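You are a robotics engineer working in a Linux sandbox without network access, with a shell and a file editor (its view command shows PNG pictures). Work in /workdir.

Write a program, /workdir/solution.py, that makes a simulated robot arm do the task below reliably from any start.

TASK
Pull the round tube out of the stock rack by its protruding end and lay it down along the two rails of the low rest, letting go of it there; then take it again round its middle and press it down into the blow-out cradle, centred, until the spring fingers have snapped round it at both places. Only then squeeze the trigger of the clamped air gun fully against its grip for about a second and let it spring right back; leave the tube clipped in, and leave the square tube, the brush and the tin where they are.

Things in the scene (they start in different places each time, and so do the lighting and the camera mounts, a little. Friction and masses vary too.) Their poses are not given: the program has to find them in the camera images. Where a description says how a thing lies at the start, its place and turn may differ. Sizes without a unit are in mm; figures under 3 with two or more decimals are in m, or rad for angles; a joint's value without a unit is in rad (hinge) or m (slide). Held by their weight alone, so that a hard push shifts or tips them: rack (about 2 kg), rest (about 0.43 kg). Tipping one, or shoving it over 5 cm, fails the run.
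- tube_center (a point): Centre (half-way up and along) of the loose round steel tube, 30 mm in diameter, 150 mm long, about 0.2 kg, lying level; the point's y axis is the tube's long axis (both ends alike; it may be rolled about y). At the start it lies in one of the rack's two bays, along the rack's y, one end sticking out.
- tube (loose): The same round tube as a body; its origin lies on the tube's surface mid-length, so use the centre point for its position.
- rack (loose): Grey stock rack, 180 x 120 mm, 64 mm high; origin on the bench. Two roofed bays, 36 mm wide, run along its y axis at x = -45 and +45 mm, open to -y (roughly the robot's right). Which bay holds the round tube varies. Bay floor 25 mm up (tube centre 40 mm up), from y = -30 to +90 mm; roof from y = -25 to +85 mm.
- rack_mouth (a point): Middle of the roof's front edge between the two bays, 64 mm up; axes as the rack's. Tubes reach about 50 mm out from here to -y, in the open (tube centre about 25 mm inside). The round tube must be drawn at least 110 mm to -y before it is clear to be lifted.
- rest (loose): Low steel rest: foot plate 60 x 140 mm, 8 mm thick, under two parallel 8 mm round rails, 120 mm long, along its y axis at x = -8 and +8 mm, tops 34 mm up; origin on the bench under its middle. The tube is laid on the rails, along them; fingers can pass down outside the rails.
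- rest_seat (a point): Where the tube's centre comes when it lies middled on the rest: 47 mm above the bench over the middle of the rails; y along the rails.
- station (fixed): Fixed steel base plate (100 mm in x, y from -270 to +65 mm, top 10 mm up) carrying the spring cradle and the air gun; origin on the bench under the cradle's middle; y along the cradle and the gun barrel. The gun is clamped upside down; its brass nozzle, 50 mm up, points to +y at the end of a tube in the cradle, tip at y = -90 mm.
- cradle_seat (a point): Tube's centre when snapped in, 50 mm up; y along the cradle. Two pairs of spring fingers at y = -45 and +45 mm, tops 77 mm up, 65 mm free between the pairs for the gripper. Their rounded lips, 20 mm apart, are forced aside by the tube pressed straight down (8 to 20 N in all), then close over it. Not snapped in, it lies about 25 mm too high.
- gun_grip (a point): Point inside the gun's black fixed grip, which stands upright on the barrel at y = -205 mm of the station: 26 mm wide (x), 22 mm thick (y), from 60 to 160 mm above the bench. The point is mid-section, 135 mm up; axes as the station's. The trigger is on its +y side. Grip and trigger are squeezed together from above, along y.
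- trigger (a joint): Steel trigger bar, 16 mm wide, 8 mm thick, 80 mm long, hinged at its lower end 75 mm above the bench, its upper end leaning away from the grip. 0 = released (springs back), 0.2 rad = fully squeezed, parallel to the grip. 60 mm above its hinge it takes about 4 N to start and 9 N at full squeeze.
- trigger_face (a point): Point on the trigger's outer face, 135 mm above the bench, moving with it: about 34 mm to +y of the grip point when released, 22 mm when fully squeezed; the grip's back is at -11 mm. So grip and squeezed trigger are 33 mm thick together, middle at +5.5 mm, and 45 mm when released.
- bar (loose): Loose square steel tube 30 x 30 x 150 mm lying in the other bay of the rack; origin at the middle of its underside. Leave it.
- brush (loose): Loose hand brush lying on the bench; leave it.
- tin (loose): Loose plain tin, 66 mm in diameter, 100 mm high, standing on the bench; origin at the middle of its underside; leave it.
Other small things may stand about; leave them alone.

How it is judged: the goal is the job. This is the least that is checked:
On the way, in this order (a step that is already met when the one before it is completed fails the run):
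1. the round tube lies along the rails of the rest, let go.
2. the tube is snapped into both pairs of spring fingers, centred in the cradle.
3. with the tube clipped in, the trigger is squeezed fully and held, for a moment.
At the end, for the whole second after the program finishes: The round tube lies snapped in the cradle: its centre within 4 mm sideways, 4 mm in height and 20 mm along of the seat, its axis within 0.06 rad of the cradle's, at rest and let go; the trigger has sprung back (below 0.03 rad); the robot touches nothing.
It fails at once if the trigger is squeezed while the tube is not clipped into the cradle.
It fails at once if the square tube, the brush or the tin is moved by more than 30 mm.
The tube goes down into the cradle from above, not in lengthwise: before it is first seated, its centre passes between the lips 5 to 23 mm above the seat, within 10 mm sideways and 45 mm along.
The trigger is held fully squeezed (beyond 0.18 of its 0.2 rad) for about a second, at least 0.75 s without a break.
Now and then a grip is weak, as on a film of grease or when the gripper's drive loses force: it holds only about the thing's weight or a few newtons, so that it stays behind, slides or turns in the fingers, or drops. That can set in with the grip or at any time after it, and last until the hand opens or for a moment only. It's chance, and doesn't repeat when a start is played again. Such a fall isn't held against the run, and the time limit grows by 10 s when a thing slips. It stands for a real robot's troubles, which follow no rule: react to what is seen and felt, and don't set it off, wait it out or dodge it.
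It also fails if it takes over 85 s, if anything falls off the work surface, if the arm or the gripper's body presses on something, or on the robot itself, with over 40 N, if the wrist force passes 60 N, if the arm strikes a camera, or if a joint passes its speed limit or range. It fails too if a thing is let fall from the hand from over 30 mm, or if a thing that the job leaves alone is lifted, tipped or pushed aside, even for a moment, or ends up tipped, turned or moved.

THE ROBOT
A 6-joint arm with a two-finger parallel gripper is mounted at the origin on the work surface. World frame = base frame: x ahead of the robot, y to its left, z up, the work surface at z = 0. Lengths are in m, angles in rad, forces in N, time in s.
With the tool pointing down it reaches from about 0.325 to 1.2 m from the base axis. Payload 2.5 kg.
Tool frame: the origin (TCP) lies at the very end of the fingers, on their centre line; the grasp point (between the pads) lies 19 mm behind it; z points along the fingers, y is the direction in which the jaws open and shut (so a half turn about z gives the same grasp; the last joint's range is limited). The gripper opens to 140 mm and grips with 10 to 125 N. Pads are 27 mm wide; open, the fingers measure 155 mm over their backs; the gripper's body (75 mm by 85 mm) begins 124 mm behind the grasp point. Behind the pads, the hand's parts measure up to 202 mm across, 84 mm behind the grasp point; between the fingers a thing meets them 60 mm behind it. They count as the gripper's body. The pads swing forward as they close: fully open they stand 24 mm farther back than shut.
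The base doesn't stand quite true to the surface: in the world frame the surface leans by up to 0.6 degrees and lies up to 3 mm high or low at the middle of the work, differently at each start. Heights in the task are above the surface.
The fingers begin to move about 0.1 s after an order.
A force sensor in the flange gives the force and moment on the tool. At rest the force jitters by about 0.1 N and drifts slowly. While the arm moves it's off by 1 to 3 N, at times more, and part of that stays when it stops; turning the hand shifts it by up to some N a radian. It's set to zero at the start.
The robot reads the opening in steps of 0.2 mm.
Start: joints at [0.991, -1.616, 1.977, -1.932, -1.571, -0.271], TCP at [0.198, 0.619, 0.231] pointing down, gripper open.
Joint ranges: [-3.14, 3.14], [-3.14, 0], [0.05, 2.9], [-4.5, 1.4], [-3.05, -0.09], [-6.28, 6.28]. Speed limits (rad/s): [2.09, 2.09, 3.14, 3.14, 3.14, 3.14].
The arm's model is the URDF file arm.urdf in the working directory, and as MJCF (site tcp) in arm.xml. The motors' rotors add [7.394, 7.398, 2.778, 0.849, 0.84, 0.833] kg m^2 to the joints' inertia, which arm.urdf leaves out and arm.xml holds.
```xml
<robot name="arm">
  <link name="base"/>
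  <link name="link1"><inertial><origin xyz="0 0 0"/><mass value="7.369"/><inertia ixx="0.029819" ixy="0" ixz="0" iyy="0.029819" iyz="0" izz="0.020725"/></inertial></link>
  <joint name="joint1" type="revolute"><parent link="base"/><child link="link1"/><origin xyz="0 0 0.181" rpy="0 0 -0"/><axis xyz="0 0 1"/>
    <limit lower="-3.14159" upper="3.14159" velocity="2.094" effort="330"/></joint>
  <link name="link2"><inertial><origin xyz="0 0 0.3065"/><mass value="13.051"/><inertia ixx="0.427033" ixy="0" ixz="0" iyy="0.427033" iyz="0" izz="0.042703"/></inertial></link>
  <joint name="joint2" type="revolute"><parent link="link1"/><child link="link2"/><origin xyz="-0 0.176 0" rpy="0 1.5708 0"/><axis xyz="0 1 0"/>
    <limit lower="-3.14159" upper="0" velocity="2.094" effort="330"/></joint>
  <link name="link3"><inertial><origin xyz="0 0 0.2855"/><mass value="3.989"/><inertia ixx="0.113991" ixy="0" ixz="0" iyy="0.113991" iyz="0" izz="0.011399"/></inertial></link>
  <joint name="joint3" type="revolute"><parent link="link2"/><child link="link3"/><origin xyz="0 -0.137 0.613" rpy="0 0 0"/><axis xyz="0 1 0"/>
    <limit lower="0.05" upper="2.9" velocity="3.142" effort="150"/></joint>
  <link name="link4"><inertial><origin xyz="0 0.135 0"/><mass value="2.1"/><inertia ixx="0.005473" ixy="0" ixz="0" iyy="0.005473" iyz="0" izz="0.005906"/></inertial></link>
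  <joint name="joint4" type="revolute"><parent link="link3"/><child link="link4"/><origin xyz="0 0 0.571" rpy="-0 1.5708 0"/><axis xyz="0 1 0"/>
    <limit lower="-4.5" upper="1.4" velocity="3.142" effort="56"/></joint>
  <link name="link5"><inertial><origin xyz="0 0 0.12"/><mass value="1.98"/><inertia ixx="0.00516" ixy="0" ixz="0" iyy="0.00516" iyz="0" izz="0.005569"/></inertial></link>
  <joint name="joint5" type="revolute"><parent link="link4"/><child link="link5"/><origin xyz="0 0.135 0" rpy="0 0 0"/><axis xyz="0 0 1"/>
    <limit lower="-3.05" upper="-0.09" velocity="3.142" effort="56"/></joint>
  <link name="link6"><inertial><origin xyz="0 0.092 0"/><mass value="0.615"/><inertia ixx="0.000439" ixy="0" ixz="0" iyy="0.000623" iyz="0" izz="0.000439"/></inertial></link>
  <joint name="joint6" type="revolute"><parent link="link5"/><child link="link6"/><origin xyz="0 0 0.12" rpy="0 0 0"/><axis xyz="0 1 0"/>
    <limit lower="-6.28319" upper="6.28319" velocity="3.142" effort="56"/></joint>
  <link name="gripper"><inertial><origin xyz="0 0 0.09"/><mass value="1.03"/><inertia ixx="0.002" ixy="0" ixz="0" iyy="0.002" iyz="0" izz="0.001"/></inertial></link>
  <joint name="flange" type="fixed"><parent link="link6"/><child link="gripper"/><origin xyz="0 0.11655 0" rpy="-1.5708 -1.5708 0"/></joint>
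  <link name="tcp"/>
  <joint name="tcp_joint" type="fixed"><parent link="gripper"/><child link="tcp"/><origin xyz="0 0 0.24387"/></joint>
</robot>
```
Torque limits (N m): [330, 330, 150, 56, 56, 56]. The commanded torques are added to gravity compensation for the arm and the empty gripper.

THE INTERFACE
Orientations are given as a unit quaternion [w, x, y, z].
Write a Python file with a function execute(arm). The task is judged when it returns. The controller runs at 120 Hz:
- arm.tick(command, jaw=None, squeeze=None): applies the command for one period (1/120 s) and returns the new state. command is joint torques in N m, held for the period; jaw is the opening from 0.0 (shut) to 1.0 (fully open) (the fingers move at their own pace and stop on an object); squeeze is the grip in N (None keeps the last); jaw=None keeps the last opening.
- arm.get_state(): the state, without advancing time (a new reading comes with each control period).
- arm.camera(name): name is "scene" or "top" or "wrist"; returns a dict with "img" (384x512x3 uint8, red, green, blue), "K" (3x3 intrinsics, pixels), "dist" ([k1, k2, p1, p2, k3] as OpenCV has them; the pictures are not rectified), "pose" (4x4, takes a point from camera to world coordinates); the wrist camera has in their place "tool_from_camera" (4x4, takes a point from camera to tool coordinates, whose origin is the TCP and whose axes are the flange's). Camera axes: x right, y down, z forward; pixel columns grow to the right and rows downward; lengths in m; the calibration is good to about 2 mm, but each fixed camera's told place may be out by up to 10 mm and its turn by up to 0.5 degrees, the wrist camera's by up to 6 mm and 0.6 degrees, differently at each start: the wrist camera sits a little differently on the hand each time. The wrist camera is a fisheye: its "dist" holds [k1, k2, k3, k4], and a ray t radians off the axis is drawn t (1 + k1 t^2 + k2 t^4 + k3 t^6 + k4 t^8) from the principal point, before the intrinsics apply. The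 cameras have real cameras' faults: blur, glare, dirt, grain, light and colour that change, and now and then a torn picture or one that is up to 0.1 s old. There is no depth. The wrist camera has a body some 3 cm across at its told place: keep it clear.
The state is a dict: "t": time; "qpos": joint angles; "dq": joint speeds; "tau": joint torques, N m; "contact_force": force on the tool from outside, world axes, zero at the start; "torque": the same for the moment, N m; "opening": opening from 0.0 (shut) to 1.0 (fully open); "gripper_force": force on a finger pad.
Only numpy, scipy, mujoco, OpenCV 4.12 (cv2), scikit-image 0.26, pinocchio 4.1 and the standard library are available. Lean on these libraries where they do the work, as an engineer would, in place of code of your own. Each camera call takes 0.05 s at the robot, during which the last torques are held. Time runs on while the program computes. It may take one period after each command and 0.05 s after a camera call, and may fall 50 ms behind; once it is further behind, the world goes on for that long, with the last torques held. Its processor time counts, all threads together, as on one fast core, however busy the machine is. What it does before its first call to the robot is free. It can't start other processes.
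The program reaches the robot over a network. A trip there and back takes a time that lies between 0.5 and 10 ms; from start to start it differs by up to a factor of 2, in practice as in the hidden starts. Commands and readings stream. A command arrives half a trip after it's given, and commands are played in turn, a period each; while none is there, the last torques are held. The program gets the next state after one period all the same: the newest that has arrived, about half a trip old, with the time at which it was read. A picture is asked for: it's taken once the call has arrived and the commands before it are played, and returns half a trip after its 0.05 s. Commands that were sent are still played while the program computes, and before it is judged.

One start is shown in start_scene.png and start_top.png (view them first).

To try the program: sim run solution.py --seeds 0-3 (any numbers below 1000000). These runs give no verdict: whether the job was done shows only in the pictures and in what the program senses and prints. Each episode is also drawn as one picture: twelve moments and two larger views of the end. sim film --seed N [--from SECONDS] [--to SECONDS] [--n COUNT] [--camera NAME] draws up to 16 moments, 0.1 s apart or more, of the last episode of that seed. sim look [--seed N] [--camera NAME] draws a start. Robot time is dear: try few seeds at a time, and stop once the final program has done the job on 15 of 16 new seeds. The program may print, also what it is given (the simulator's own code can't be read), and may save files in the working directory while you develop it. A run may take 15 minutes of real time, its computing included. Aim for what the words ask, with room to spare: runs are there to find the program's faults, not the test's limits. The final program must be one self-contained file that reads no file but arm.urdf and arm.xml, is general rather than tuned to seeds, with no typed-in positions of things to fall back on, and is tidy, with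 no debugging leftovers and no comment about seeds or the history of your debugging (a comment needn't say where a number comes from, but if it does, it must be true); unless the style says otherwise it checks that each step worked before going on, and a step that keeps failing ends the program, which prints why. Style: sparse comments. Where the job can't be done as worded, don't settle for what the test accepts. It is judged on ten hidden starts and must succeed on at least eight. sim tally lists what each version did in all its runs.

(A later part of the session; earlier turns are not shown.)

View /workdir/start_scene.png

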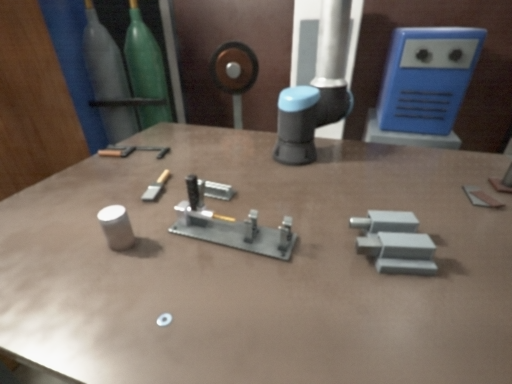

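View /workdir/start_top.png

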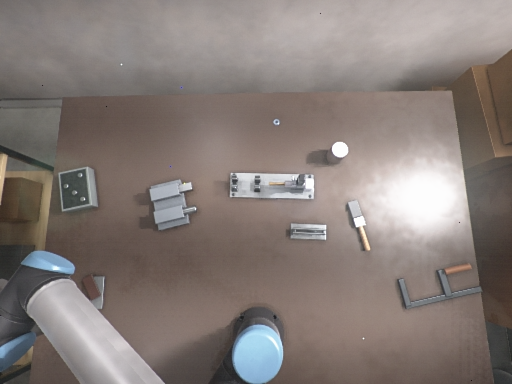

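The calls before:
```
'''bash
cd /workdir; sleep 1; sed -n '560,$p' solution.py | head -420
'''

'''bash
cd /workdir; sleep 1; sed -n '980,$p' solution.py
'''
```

```text
        pose = upright(pose)
        if lie in (FLAT, LEANING) and not could_rest(scene, pose):
            score -= 0.1
        results.append((pose, score - lie.handicap, lie))
    best = max(results, key=lambda result: result[1])
    scene.put("tube", None, best[0], np.zeros(6))
    return best


def refit_if_moved(scene, views, name):
    offset, before = scene.offset[name].copy(), scene.support(views, name)
    scene.fit(views, [name], [name], shifts=(12, 4))
    moved = scene.support(views, name) > before + 0.12
    if not moved:
        scene.offset[name] = offset
    return moved


# ---------------------------------------------------------------- arm

class Robot:
    """Computed-torque servo with Cartesian moves on top."""
    BANDWIDTH = 19.0
    HAND_LEVER = 0.31  # kg m: wrist moment per acceleration of the hand
    JOINT_SPEED = 0.65 * np.array([2.09, 2.09, 3.14, 3.14, 3.14, 3.14])

    def __init__(self, arm):
        self.model = mujoco.MjModel.from_xml_path("arm.xml")
        self.model.opt.gravity[:] = 0
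        self.model.opt.disableflags |= mujoco.mjtDisableBit.mjDSBL_CONSTRAINT
        self.data = mujoco.MjData(self.model)
        self.arm = arm
        self.state = arm.get_state()
        self.refs = deque([np.array(self.state["qpos"])] * 4, maxlen=4)
        self.bandwidth = np.full(6, self.BANDWIDTH)
        self.integral, self.integrate = np.zeros(6), True
        self.jaw, self.squeeze = 1.0, 40
        self.wrenches = deque([np.zeros(6)], maxlen=12)
        self.zero = np.zeros(6)
        self.places = deque([self.target[:3, 3]] * 4, maxlen=4)
        self.pitch_moments = deque([0.0], maxlen=12)
        self.still = 0
        self.clock = time.process_time()

    def fk(self, q):
        self.data.qpos[:] = q
        mujoco.mj_kinematics(self.model, self.data)
        T = frame(self.data.site_xpos[0])
        T[:3, :3] = self.data.site_xmat[0].reshape(3, 3)
        return T

    def ik(self, T, q):
        J = np.zeros((6, 6))
        for _ in range(20):
            now = self.fk(q)
            error = np.r_[(T - now)[:3, 3], Rotation.from_matrix(T[:3, :3] @ now[:3, :3].T).as_rotvec()]
            if abs(error).max() < 1e-6:
                low, high = self.model.jnt_range.T
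                if np.all((q > low + 0.03) & (q < high - 0.03)):
                    return q
                break
            mujoco.mj_comPos(self.model, self.data)
            mujoco.mj_jacSite(self.model, self.data, J[:3], J[3:], 0)
            q = q + np.linalg.solve(J, error)
        raise Failure(f"the hand cannot reach {T[:3, 3].round(3)}")

    @property
    def tool(self):
        return self.fk(self.state["qpos"])

    @property
    def target(self):
        return self.fk(self.refs[-1])

    @property
    def gap(self):
        return self.state["opening"] * JAW_SPAN + self.state["gripper_force"] * FINGER_GIVE

    @property
    def wrench(self):
        return np.mean(list(self.wrenches)[-3:], axis=0) - self.zero

    @property
    def pitch_moment(self):
        """The load's moment about the jaw axis, without the part due to acceleration."""
        return np.mean(self.pitch_moments)

    def settle(self):
        while self.still < 16:
            self.hold(DT)

    def tare(self):
        self.settle()
        self.zero = np.mean(self.wrenches, axis=0)

    def step(self, q_next):
        self.still = self.still + 1 if q_next is self.refs[-1] else 0
        self.refs.append(q_next)
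        q0, q1, q2, q3 = self.refs
        # The reading is about a period old, so it is compared with the reference of that time.
        error = q1 - self.state["qpos"]
        rate = (q2 - q0) / (2 * DT) - self.state["dq"]
        if self.integrate:
            self.integral = np.clip(self.integral + error * DT, -5e-4, 5e-4)
        w = self.bandwidth
        self.data.qpos[:], self.data.qvel[:] = q2, (q3 - q2) / DT
        self.data.qacc[:] = (q3 - 2 * q2 + q1) / DT ** 2 + w * w * error + 1.7 * w * rate + 0.2 * w ** 3 * self.integral
        mujoco.mj_inverse(self.model, self.data)
        self.state = self.arm.tick(self.data.qfrc_inverse.copy(), jaw=self.jaw, squeeze=self.squeeze)
        self.wrenches.append(np.r_[self.state["contact_force"], self.state["torque"]])
        T = self.target
        self.places.append(T[:3, 3])
        acceleration = (self.places[2] - 2 * self.places[1] + self.places[0]) / DT ** 2
        self.pitch_moments.append(self.state["torque"] @ T[:3, 1] + self.HAND_LEVER * acceleration @ T[:3, 0])
        self.clock = time.process_time()

    def hold(self, seconds, until=None):
        for _ in range(round(seconds / DT)):
            self.step(self.refs[-1])
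            if until and until():
                return True
        return False

    def breathe(self):
        """Keeps the servo running during long computations."""
        self.hold(min(int((time.process_time() - self.clock) / DT), 8) * DT)

    def follow(self, poses, speed=0.45, until=None, ramp=0.3, turn_speed=1.8):
        """Moves through the poses without stopping. True if `until` cut the move short."""
        knots, times, last = [self.refs[-1]], [0.0], self.target
        for pose in poses:
            distance = np.linalg.norm((pose - last)[:3, 3])
            angle = Rotation.from_matrix(relative(last, pose)[:3, :3]).magnitude()
            if distance + angle < 2e-5:
                continue
            n = int(max(distance / 0.025, angle / 0.12)) + 1
            for i in range(1, n + 1):
                q = self.ik(between(last, pose, i / n), knots[-1])
                joint_time = (abs(q - knots[-1]) / self.JOINT_SPEED).max()
                times.append(times[-1] + max(distance / n / speed, angle / n / turn_speed, joint_time))
                knots.append(q)
                self.breathe()
            last = pose
        if len(knots) < 2:
            return False
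        path = PchipInterpolator(times, knots)
        s, rate, end, stopped = 0.0, 0.0, times[-1], False
        while s < end:
            change = DT / ramp
            rate = min(rate + change, 1, max(np.sqrt(2 * (end - s) / ramp) - change / 2, change / 2))
            s = min(s + rate * DT, end)
            self.step(path(s))
            if until and not stopped and until():
                stopped, ramp = True, min(ramp, 0.03 + speed * 0.6)
                end = min(end, s + rate ** 2 * ramp / 2)
        return stopped

    def move(self, pose, speed=0.45, until=None, **pace):
        return self.follow([pose], speed, until, **pace)

    def set_gap(self, gap):
        self.jaw = gap / JAW_SPAN

    def open_to(self, gap):
        self.set_gap(gap)
        if not self.hold(2.5, lambda: abs(self.gap - gap) < 0.003):
            raise Failure("the fingers do not reach their opening")

    def close_on(self, width, force):
        """Closes fast to near the width, then gently. True if the fingers stop on something that wide."""
        self.squeeze = force
        self.set_gap(width + 0.008)
        self.hold(0.6, lambda: self.gap < width + 0.026)
        for gap in np.arange(width + 0.008, width - 0.006, -0.05 * DT):
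            self.set_gap(gap)
            self.hold(DT)
        self.set_gap(0)
        self.hold(0.3, lambda: self.gap < width + 0.001 and self.state["gripper_force"] > 0.8 * force)
        return abs(self.gap - width) < 0.004

    def look(self, name, frames=3):
        self.settle()
        shots = []
        for _ in range(frames):
            shots.append(self.arm.camera(name))
            self.hold(3 * DT)
        view = View(name, shots, self.tool, self.gap)
        self.breathe()
        return view


# ---------------------------------------------------------------- planning

def tool_on_tube(along, depth=GRASP_DEPTH):
    """Tool pose in the tube's frame, with the wrist camera on the tube's +y side."""
    T = frame((0, along, -depth))
    T[:3, :3] = [[0, 1, 0], [1, 0, 0], [0, 0, -1]]
    return T


def pinch(grip):
    """Where along the tube the pads hold it, and how far from the fingertips."""
    tube = np.linalg.inv(grip)
    along = -tube[0, 3] / tube[0, 1]
    return along, -apply(tube, (0, along, 0))[2]


def tool_down(position, yaw, tilt=0.0):
    return frame(position, yaw * UP) @ frame(turn=(np.pi, 0, 0)) @ frame(turn=(0, tilt, 0))


def viewpoint(spot, yaw, height, tilt=0.0):
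    """Tool pose at that height which puts the wrist camera straight above the spot."""
    T = tool_down((0, 0, height), yaw, tilt)
    T[:2, 3] = spot[:2] - apply(T, (0.079, 0, -0.224))[:2]
    T[:2, 3] *= max(1, 0.40 / np.linalg.norm(T[:2, 3]))
    return T


def drawing_path(rack, bay, depth, swing, play):
    """Tube poses from `depth` under the roof until it is out, turning by up to `swing` within the play."""
    poses = []
    for d in np.r_[np.arange(depth, 0.042, -0.01), np.arange(min(depth, 0.04), 0.001, -0.002), 0]:
        turn = np.sign(swing) * min(abs(swing), np.arctan2(play, d), np.arctan2(depth - d, 0.1))
        aside = -(d * np.tan(turn) + TUBE_RADIUS * np.sin(turn) * abs(np.tan(turn))) / 2
        poses.append(rack @ frame((bay + aside, MOUTH_Y + d, BAY_Z + 0.001), turn * UP) @ frame((0, -TUBE_HALF, 0)))
    beyond = (0.008 if swing else 0.014) + TUBE_RADIUS * abs(np.tan(turn))
    return poses + [poses[-1] @ frame((0, -d, 0)) for d in np.linspace(0, beyond, 5)[1:]]


def plan_drawing(scene, tube, grip):
    """Straight out if there is room; otherwise with the least swing that clears what stands in front."""
    rack = scene.pose("rack")
    x, y, _ = apply(relative(rack, tube), (0, TUBE_HALF, 0))
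    swings = [(side * s, play) for play in (0.004, 0.0058) for s in np.arange(0.06, 0.75, 0.06) for side in (-1, 1)]
    spheres = loaded_spheres(grip)
    options = []
    for swing, play in [(0, 0)] + swings:
        poses = drawing_path(rack, np.sign(x) * BAY_X, max(y - MOUTH_Y, 0.002), swing, play)
        lift = [raised(poses[-1], h) for h in (0.02, 0.04, 0.06)]
        room = clearances(scene, poses + lift, spheres, ("station", "rest", "bar", "tin"))
        if room.min() > 0.004:
            return poses
        options.append((room.min() + np.minimum(room, 0.004).mean(), room.min(), poses))
    _, room, poses = max(options, key=lambda option: option[0])
    if room < -0.006:
        raise Failure("there is no room in front of the rack to draw the tube out")
    return poses


def plan_carry(scene, start, goal, grip, heights):
    """Level tube poses from above the start to above the goal, as low as a way round everything allows."""
    spheres = loaded_spheres(grip)
    bench, station = scene.pose("bench"), scene.pose("station")
    start = frame(start[:3, 3], heading(start) * UP)
    routes = [[start, goal]]
    for x in (-0.2, -0.14, 0.14):
        for y in (0.0, -0.1, -0.2, -0.3):
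            via = between(start, goal, 0.5)
            via[:2, 3] = apply(station, (x, y, 0))[:2]
            if np.linalg.norm(via[:2, 3]) > 0.42:
                routes.append([start, via, goal])
    routes.sort(key=lambda route: np.linalg.norm(np.diff([T[:2, 3] for T in route], axis=0), axis=1).sum())
    floor = goal[2, 3] - relative(bench, goal)[2, 3]
    for z in heights:
        for route in routes:
            route = [at_height(T, floor + z) for T in route]
            poses = [between(A, B, s) for A, B in zip(route, route[1:]) for s in np.linspace(0, 1, 25)]
            if clearance(scene, poses, spheres) > 0.007:
                return route
    return [at_height(T, floor + TRAVEL_Z + 0.01) for T in (start, goal)]


def plan_put_down(scene, tube, grip):
    """The nearest place on the bench with room for the tube and the opening fingers."""
    bench = scene.pose("bench")
    local = relative(bench, tube)
    flat = frame((*local[:2, 3], TUBE_RADIUS), heading(local) * UP)
    spheres = loaded_spheres(grip, GRASP_GAP)
    steps = np.arange(-0.15, 0.151, 0.025)
    for x, y in sorted(((x, y) for x in steps for y in steps), key=lambda offset: np.hypot(*offset)):
        pose = bench @ frame((x, y, 0)) @ flat
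        if np.linalg.norm(pose[:2, 3]) > 0.40 and clearance(scene, [pose, raised(pose, 0.04)], spheres) > 0.004:
            return pose
    return bench @ flat


def plan_grip(scene, tube):
    """The grip nearest the middle at which the fingers can come down beside the tube."""
    options = []
    for along in (0, -0.01, 0.01, -0.025, 0.025, -0.04, 0.04, -0.055, 0.055):
        above_bench = apply(relative(scene.pose("bench"), tube), (0, along, 0))[2]
        for depth in (GRASP_DEPTH, 0.010, 0.006):
            for gap in (GRASP_GAP, 0.042):
                grip = tool_on_tube(along, np.clip(above_bench - 0.004, 0.006, depth))
                poses = [tube @ raised(grip, h) for h in (0, 0.02, 0.04, 0.06)]
                room = min(clearance(scene, poses, hand_spheres(g)) for g in (gap, 2 * TUBE_RADIUS))
                if room > 0.001:
                    return grip, gap
                options.append((room, grip, gap))
    return max(options, key=lambda o: o[0])[1:]


# ---------------------------------------------------------------- the job

class Job:
    def __init__(self, arm):
        self.robot = Robot(arm)
        self.scene = Scene(self.robot.breathe)
        self.home = self.robot.target
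        self.grip = None

    def seat(self, name, z):
        return self.scene.pose(name) @ frame(z * UP)

    def travel(self, pose):
        """Moves the empty hand to the pose, by way of a safe height if something is in the way."""
        robot = self.robot
        robot.integrate = True
        here = robot.target
        spheres = hand_spheres(max(robot.gap, robot.jaw * JAW_SPAN))
        enough = min(0.02, clearance(self.scene, [here, pose], spheres) - 0.002)
        if clearance(self.scene, swept(here, pose), spheres) < enough:
            high = [at_height(T, max(T[2, 3], TRAVEL_Z)) for T in (here, pose)]
            robot.move(high[0])
            robot.follow(swept(*high))
        robot.follow(swept(robot.target, pose))

    def view_from(self, pose):
        while clearance(self.scene, [pose], hand_spheres(0.01)) < 0.035:
            pose = raised(pose, 0.015)
        self.travel(pose)
        return self.robot.look("wrist")

    def locate_fixtures(self, overview, fixed_views):
        """Spots the things in the overview, then measures them from close by. Returns the views if all fit."""
        scene = self.scene
        spot_things(scene, overview)
        station, rack, rest = (scene.pose(name) for name in FIXTURES)
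        quarter = np.pi / 2
        close = [self.view_from(viewpoint(apply(thing, spot), heading(thing) + yaw, height, tilt))
                 for thing, spot, yaw, height, tilt in (
                     (rack, (0, 0.02, 0), quarter, 0.14, 0),
                     (station, (0, 0, 0), 0, 0.15, -0.4),
                     (rest, (0, 0.02, 0), -quarter, TRAVEL_Z, -0.3),
                     (rest, (0.02, 0, 0), 0, TRAVEL_Z, -0.5),
                     (rack, (0.03, -0.17, 0), 0, 0.14, -0.4),
                     (rack, (0, -0.04, 0), quarter, 0.13, -0.3))]
        views = fixed_views + close
        scene.fit(views, FIXTURES, MOUNTS + FIXTURES, shifts=(14, 6), reaches=(3, 2))
        return views if all(scene.support(close, name) > 0.28 for name in FIXTURES) else None

    def survey(self):
        robot, scene = self.robot, self.scene
        robot.set_gap(0)
        self.first_top = robot.look("top")
        fixed_views = [self.first_top, robot.look("scene")]
        views = self.locate_fixtures(self.first_top, fixed_views)
        if views is None:
            middle = np.array([Plan.X.mean(), Plan.Y.mean()])
            overview = self.view_from(viewpoint(middle - (0.15, 0), 0, 0.33))
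            scene = self.scene = Scene(robot.breathe)
            views = self.locate_fixtures(overview, fixed_views)
        if views is None:
            raise Failure("the rack, the rest and the station could not all be located")
        margin = tell_tubes_apart(scene, views)
        if margin < 0.08:
            rack = scene.pose("rack")
            for x in (-0.1, 0.1):
                views.append(self.view_from(viewpoint(apply(rack, (x, -0.12, 0)), heading(rack), 0.12, -0.5)))
            margin = tell_tubes_apart(scene, views)
        if margin < 0.02:
            raise Failure("the round tube cannot be told from the square one")
        scene.fit(views, FIXTURES, MOUNTS + FIXTURES, reaches=(2,))
        return scene.pose("tube")

    def place_of(self, tube):
        for name, seat in (("cradle", self.seat("station", CRADLE_Z)), ("rest", self.seat("rest", REST_Z))):
            T = relative(seat, tube)
            x, y, z = abs(T[:3, 3])
            if x < 0.004 and z < 0.006 and y < 0.016 and np.hypot(T[0, 1], T[2, 1]) < 0.08:
                return name
        x, y, z = apply(relative(self.scene.pose("rack"), tube), (0, TUBE_HALF, 0))
        if abs(abs(x) - BAY_X) < 0.012 and y > MOUTH_Y - 0.002 and abs(z - BAY_Z) < 0.015:
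            return "rack"
        return "elsewhere"

    # -- finding the tube

    def lies_on_rest(self):
        return [(self.seat("rest", REST_Z), GUIDED)]

    def lies_in_cradle(self, felt=False):
        """Seated, on the lips, or in at one end only. Unless it was felt to seat, that must be plain to see."""
        seat = self.seat("station", CRADLE_Z)
        unseated = [raised(seat, LIPS_Z - CRADLE_Z), pitched(seat, -0.045, 0.27), pitched(seat, 0.045, -0.27)]
        return [(seat, GUIDED._replace(handicap=0 if felt else 0.03))] + [(pose, GUIDED) for pose in unseated]

    def lies_in_bay(self):
        """Drawn out more or less far; beyond the floor's edge the tube tips against the roof."""
        rack = self.scene.pose("rack")
        bay = -np.sign(relative(rack, self.scene.pose("bar"))[0, 3]) * BAY_X
        guesses = []
        for out in np.arange(0, 0.1, 0.009):
            pitch = 0 if out < 0.03 else min(0.005 / (0.105 - out), 0.025 / (0.045 + out))
            guesses.append((pitched(rack @ frame((bay, -out, BAY_Z)), out - 0.03, pitch), IN_BAY))
        return guesses

    def lies_held_by_fixture(self, spot):
        guesses = []
        for lies in (self.lies_on_rest(), self.lies_in_cradle(), self.lies_in_bay()):
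            if min(np.linalg.norm((pose - spot)[:2, 3]) for pose, _ in lies) < 0.06:
                guesses += lies
        return guesses

    def lies_near(self, spot):
        """On the bench there, or on or against whatever stands within the tube's reach."""
        bench = self.scene.pose("bench")
        local = relative(bench, spot)
        flat = bench @ frame((*local[:2, 3], TUBE_RADIUS), heading(local) * UP)
```

```text
        guesses = [(flat, FLAT)]
        if clearance(self.scene, [flat], tube_spheres()) < 0.02:
            lies = [(0.014, 0), (0.04, 0), (0.064, 0), (0.026, -0.32), (0.026, 0.32), (0.045, -0.6), (0.045, 0.6)]
            guesses += [(pitched(raised(flat, z), 0, pitch), LEANING) for z, pitch in lies]
        return guesses

    def look_for_tube(self, guesses, least_score):
        robot, (near, lie) = self.robot, guesses[0]
        robot.set_gap(0.01)
        stands = [((0, 0.01, 0), 0.125, -0.25), ((-0.11, 0.04, 0), 0.14, 0)]
        if lie is FLAT:
            stands.insert(0, ((0.1, 0.04, 0), 0.14, 0))
        views = [self.view_from(viewpoint(apply(near, spot), heading(near) + np.pi / 2, height, tilt))
                 for spot, height, tilt in stands] + [robot.look("scene")]
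        tube, score, _ = fit_tube(self.scene, views, guesses)
        if any([refit_if_moved(self.scene, views, name) for name in ("rest", "rack")]):
            tube, score, _ = fit_tube(self.scene, views, guesses + self.lies_held_by_fixture(near))
        return tube if score > least_score else None

    def find_tube(self, guesses):
        """Looks where the tube should be; failing that, at whatever is new in the top picture."""
        tube = self.look_for_tube(guesses, 0.11 if guesses[0][1] is FLAT else 0.14) if guesses else None
        for _ in range(2):
            if tube is not None:
                break
            self.travel(self.home)
            plan = Plan(self.scene, self.robot.look("top"), self.first_top)
            shape = [solid("rod", (-15, 15), (-75, 75), (5, 35))]
            spot = self.scene.pose("bench") @ plan.peak(*plan.search(shape, np.arange(-1.57, 1.57, 0.07)))
            tube = self.look_for_tube(self.lies_near(spot) + self.lies_held_by_fixture(spot), 0.11)
        if tube is None:
            raise Failure("the tube is nowhere to be seen")
        return tube

    # -- holding the tube

    def held(self):
        return self.robot.target @ np.linalg.inv(self.grip)

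    def lost(self):
        return self.grip is not None and self.robot.gap < 0.024

    def weak(self):
        return self.robot.state["gripper_force"] < 0.6 * self.robot.squeeze

    def bump(self, limit):
        return lambda: np.linalg.norm(self.robot.wrench[:3]) > limit or self.lost()

    def take(self, tube, grip, gap=GRASP_GAP):
        robot = self.robot
        robot.set_gap(gap)
        self.travel(tube @ raised(grip, 0.065))
        robot.open_to(gap)
        robot.tare()
        robot.integrate = False
        if robot.move(tube @ grip, 0.08, self.bump(8)):
            depth = -relative(tube, robot.tool)[2, 3] - 0.001
            if depth < 0.003:
                raise Missed("the fingers met something on the way down")
            grip = tool_on_tube(grip[1, 3], depth)
            robot.move(tube @ grip, 0.03)
        if not robot.close_on(2 * TUBE_RADIUS, GRIP_FORCE):
            raise Missed("the fingers missed the tube")
        robot.hold(0.15)
        if self.weak():
            raise Slip("the grip is weak")
        self.grip = grip

    def move_tube(self, poses, speed, limit=10, sag=np.inf, **pace):
        """True if it stopped short because the tube's moment on the fingers changed by more than `sag`."""
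        robot, trouble = self.robot, []
        robot.tare()
        moment = robot.pitch_moment

        def stop():
            if self.lost() or self.weak():
                trouble.append("the grip gave way")
            elif self.bump(limit)():
                trouble.append("the tube caught on something")
            return trouble or abs(robot.pitch_moment - moment) > sag

        stopped = robot.follow([T @ self.grip for T in poses], speed, stop, **pace)
        if trouble:
            raise Slip(trouble[0])
        return stopped

    def see_held(self):
        """The tube's pose as seen in the fingers, and whether it has moved in them."""
        robot = self.robot
        views = [robot.look("wrist"), robot.look("scene", 1)]
        expected, along = robot.tool @ np.linalg.inv(self.grip), self.grip[1, 3]
        guesses = [(expected, IN_HAND)] + [(pitched(expected, along, p), SLIPPED) for p in (0, -0.38, -0.76, 0.38)]
        seen, score, lie = fit_tube(self.scene, views, guesses, along)
        return seen, lie is SLIPPED

    def check_grip(self, tilt_limit):
        """Takes up a small shift of the tube in the fingers; a large one is a slip."""
        seen, moved = self.see_held()
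        if self.lost() or self.weak():
            raise Slip("the grip gave way")
        if moved:
            grip = relative(seen, self.robot.tool)
            along, depth = pinch(grip)
            if abs(grip[1, 2]) > tilt_limit or abs(along) > TUBE_HALF - 0.008 or depth < 0.004:
                raise Slip("the tube has moved in the fingers")
            self.grip = grip

    def lower_onto(self, pose):
        """Lowers the tube until it lies at the pose. If one end lands early, a light grip lets it level."""
        robot = self.robot
        robot.tare()
        near = raised(pose, 0.007) @ self.grip
        above = robot.target[2, 3] > near[2, 3]
        if above and robot.move(near, 0.06, self.bump(4.5), ramp=0.2) and not self.lost():
            robot.set_gap(robot.gap - 0.0006)
            robot.hold(0.25)
            if robot.move(near, 0.04, self.bump(9), ramp=0.2):
                return
        if not self.lost():
            robot.move(raised(pose, -0.004) @ self.grip, 0.012, lambda: robot.wrench[2] > 3.5, ramp=0.1)

    def release(self):
        robot = self.robot
        robot.move(robot.tool, 0.03, ramp=0.1)
        robot.open_to(0.046)
        self.grip = None
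        robot.move(robot.target @ frame((0, 0, -0.06)), 0.25)

    def put_down(self):
        """Sets down a tube that has slipped in the fingers; returns guesses at how it then lies."""
        robot, believed = self.robot, self.held()
        if self.place_of(believed) == "rack":
            return self.lies_in_bay()
        robot.hold(0.2)
        seen = believed if self.lost() else self.see_held()[0]
        if self.place_of(seen) == "rack":
            return self.lies_in_bay()
        for lies, z in ((self.lies_on_rest(), 0), (self.lies_in_cradle(), LIPS_Z - CRADLE_Z)):
            seat = raised(lies[0][0], z)
            if np.linalg.norm((seat - believed)[:2, 3]) < 0.004 and abs(heading(relative(seat, believed))) < 0.04:
                if not self.lost():
                    self.lower_onto(seat)
                return lies
        if self.lost():
            return []
        along, depth = pinch(relative(seen, robot.tool))
        self.grip = tool_on_tube(np.clip(along, -TUBE_HALF, TUBE_HALF), np.clip(depth, 0.004, 0.013))
        spot = plan_put_down(self.scene, seen, self.grip)
        aside = spot @ self.grip
        aside[2, 3] = robot.target[2, 3]
        if np.linalg.norm((spot - seen)[:2, 3]) > 0.012:
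            robot.tare()
            robot.move(aside, 0.1, self.bump(5))
        self.lower_onto(spot)
        return [] if self.lost() else self.lies_near(self.held()) + self.lies_held_by_fixture(self.held())

    # -- the steps

    def draw(self, tube):
        rear = apply(relative(self.scene.pose("rack"), tube), (0, TUBE_HALF, 0))[1]
        grip = tool_on_tube(min(TUBE_HALF - (rear - MOUTH_Y) - 0.022, 0), 0.013)
        path = plan_drawing(self.scene, tube, grip)
        self.take(tube, grip)
        # A soft last joint lets the bay's walls steer the tube instead of the tube turning the rack.
        self.robot.bandwidth[5] = 6
        try:
            self.move_tube(path, 0.07, turn_speed=0.25)
        finally:
            self.robot.bandwidth[5] = Robot.BANDWIDTH
        self.check_grip(0.1)
        if self.place_of(self.held()) == "rack":
            raise Slip("the tube is not yet clear of the roof")
        self.move_tube([raised(self.held(), 0.02)], 0.06, limit=6, ramp=0.2)

    def carry(self, goal, heights, tilt_limit):
        lifted, *route = plan_carry(self.scene, self.held(), goal, self.grip, heights)
        self.move_tube([lifted], 0.15, limit=14)
        self.check_grip(tilt_limit)
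        for pose in route:
            for sag in (0.055, 0.07, np.inf):
                if not self.move_tube([pose], 0.25, sag=sag, ramp=0.4, turn_speed=1.0):
                    break
                self.check_grip(tilt_limit)
        self.check_grip(tilt_limit)
        self.move_tube(route[-1:], 0.1)

    def lay_on_rest(self):
        seat = self.seat("rest", REST_Z)
        self.carry(seat, (LOW_CARRY_Z, CARRY_Z), 0.15)
        self.lower_onto(seat)
        return self.lies_on_rest()

    def press_into_cradle(self):
        robot = self.robot
        seat = self.seat("station", CRADLE_Z)
        self.carry(seat, (CARRY_Z,), 0.12)
        if abs(pinch(self.grip)[0]) > 0.015:
            raise Slip("the tube is no longer held by its middle")
        self.move_tube([raised(seat, 0.034)], 0.08)
        robot.tare()
        blocked = robot.move(raised(seat, 0.007) @ self.grip, 0.03, self.bump(30), ramp=0.1)
        bottomed = not blocked and robot.move(raised(seat, -0.006) @ self.grip, 0.01, self.bump(22), ramp=0.1)
        return self.lies_in_cradle(felt=bottomed and not self.lost())

    def clip_tube_in(self, tube):
        """Takes the next step that the tube's place calls for, until it is seen in the cradle."""
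        rested = False
        for _ in range(8):
            place = self.place_of(tube)
            if rested and place == "cradle":
                return
            try:
                if place == "rack":
                    self.draw(tube)
                else:
                    self.take(tube, *plan_grip(self.scene, tube))
                rested |= place == "rest"
                centred = abs(self.grip[1, 3]) < 0.012
                guesses = self.press_into_cradle() if rested and centred else self.lay_on_rest()
            except Slip as slip:
                print(f"{self.robot.state['t']:.1f} s: {slip}; trying again")
                if self.grip is not None:
                    guesses = self.put_down()
                elif isinstance(slip, Missed):
                    guesses = []
                else:
                    guesses = self.lies_near(tube) if place == "elsewhere" else []
                    guesses += self.lies_held_by_fixture(tube)
            self.release()
            tube = self.find_tube(guesses)
        raise Failure("the tube could not be brought into the cradle")

    def squeeze_trigger(self):
        robot = self.robot
        pose = self.scene.pose("station") @ tool_down((0, -0.205 + 0.0055, 0.119), 0)
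        wide, squeezed = 0.085, 0.033
        robot.set_gap(wide)
        self.travel(raised(pose, 0.07))
        robot.open_to(wide)
        robot.tare()
        robot.integrate = False
        if robot.move(pose, 0.1, self.bump(10)):
            robot.move(raised(pose, 0.08), 0.25)
            raise Failure("the fingers met something above the gun")
        for _ in range(4):
            held = robot.close_on(squeezed, 30) and not robot.hold(0.85, lambda: robot.gap > squeezed + 0.0014)
            robot.set_gap(wide)
            # The trigger presses on the opening finger for as long as it follows it.
            robot.hold(1.0, lambda: robot.gap > 0.04 and robot.state["gripper_force"] < 0.1)
            followed = robot.gap > 0.055
            robot.open_to(wide)
            if held:
                break
            print(f"{robot.state['t']:.1f} s: the trigger was not held fully; trying again")
        robot.move(raised(pose, 0.08), 0.25)
        if not held:
            raise Failure("the trigger could not be held squeezed")
        if not followed:
            raise Failure("the trigger was not felt to spring back")


def execute(arm):
    job = Job(arm)
    try:
        job.clip_tube_in(job.survey())
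        job.squeeze_trigger()
        print("Done: the tube is clipped in and blown out.")
    except Failure as reason:
        print("Stopped:", reason)
    job.robot.hold(0.3)
```

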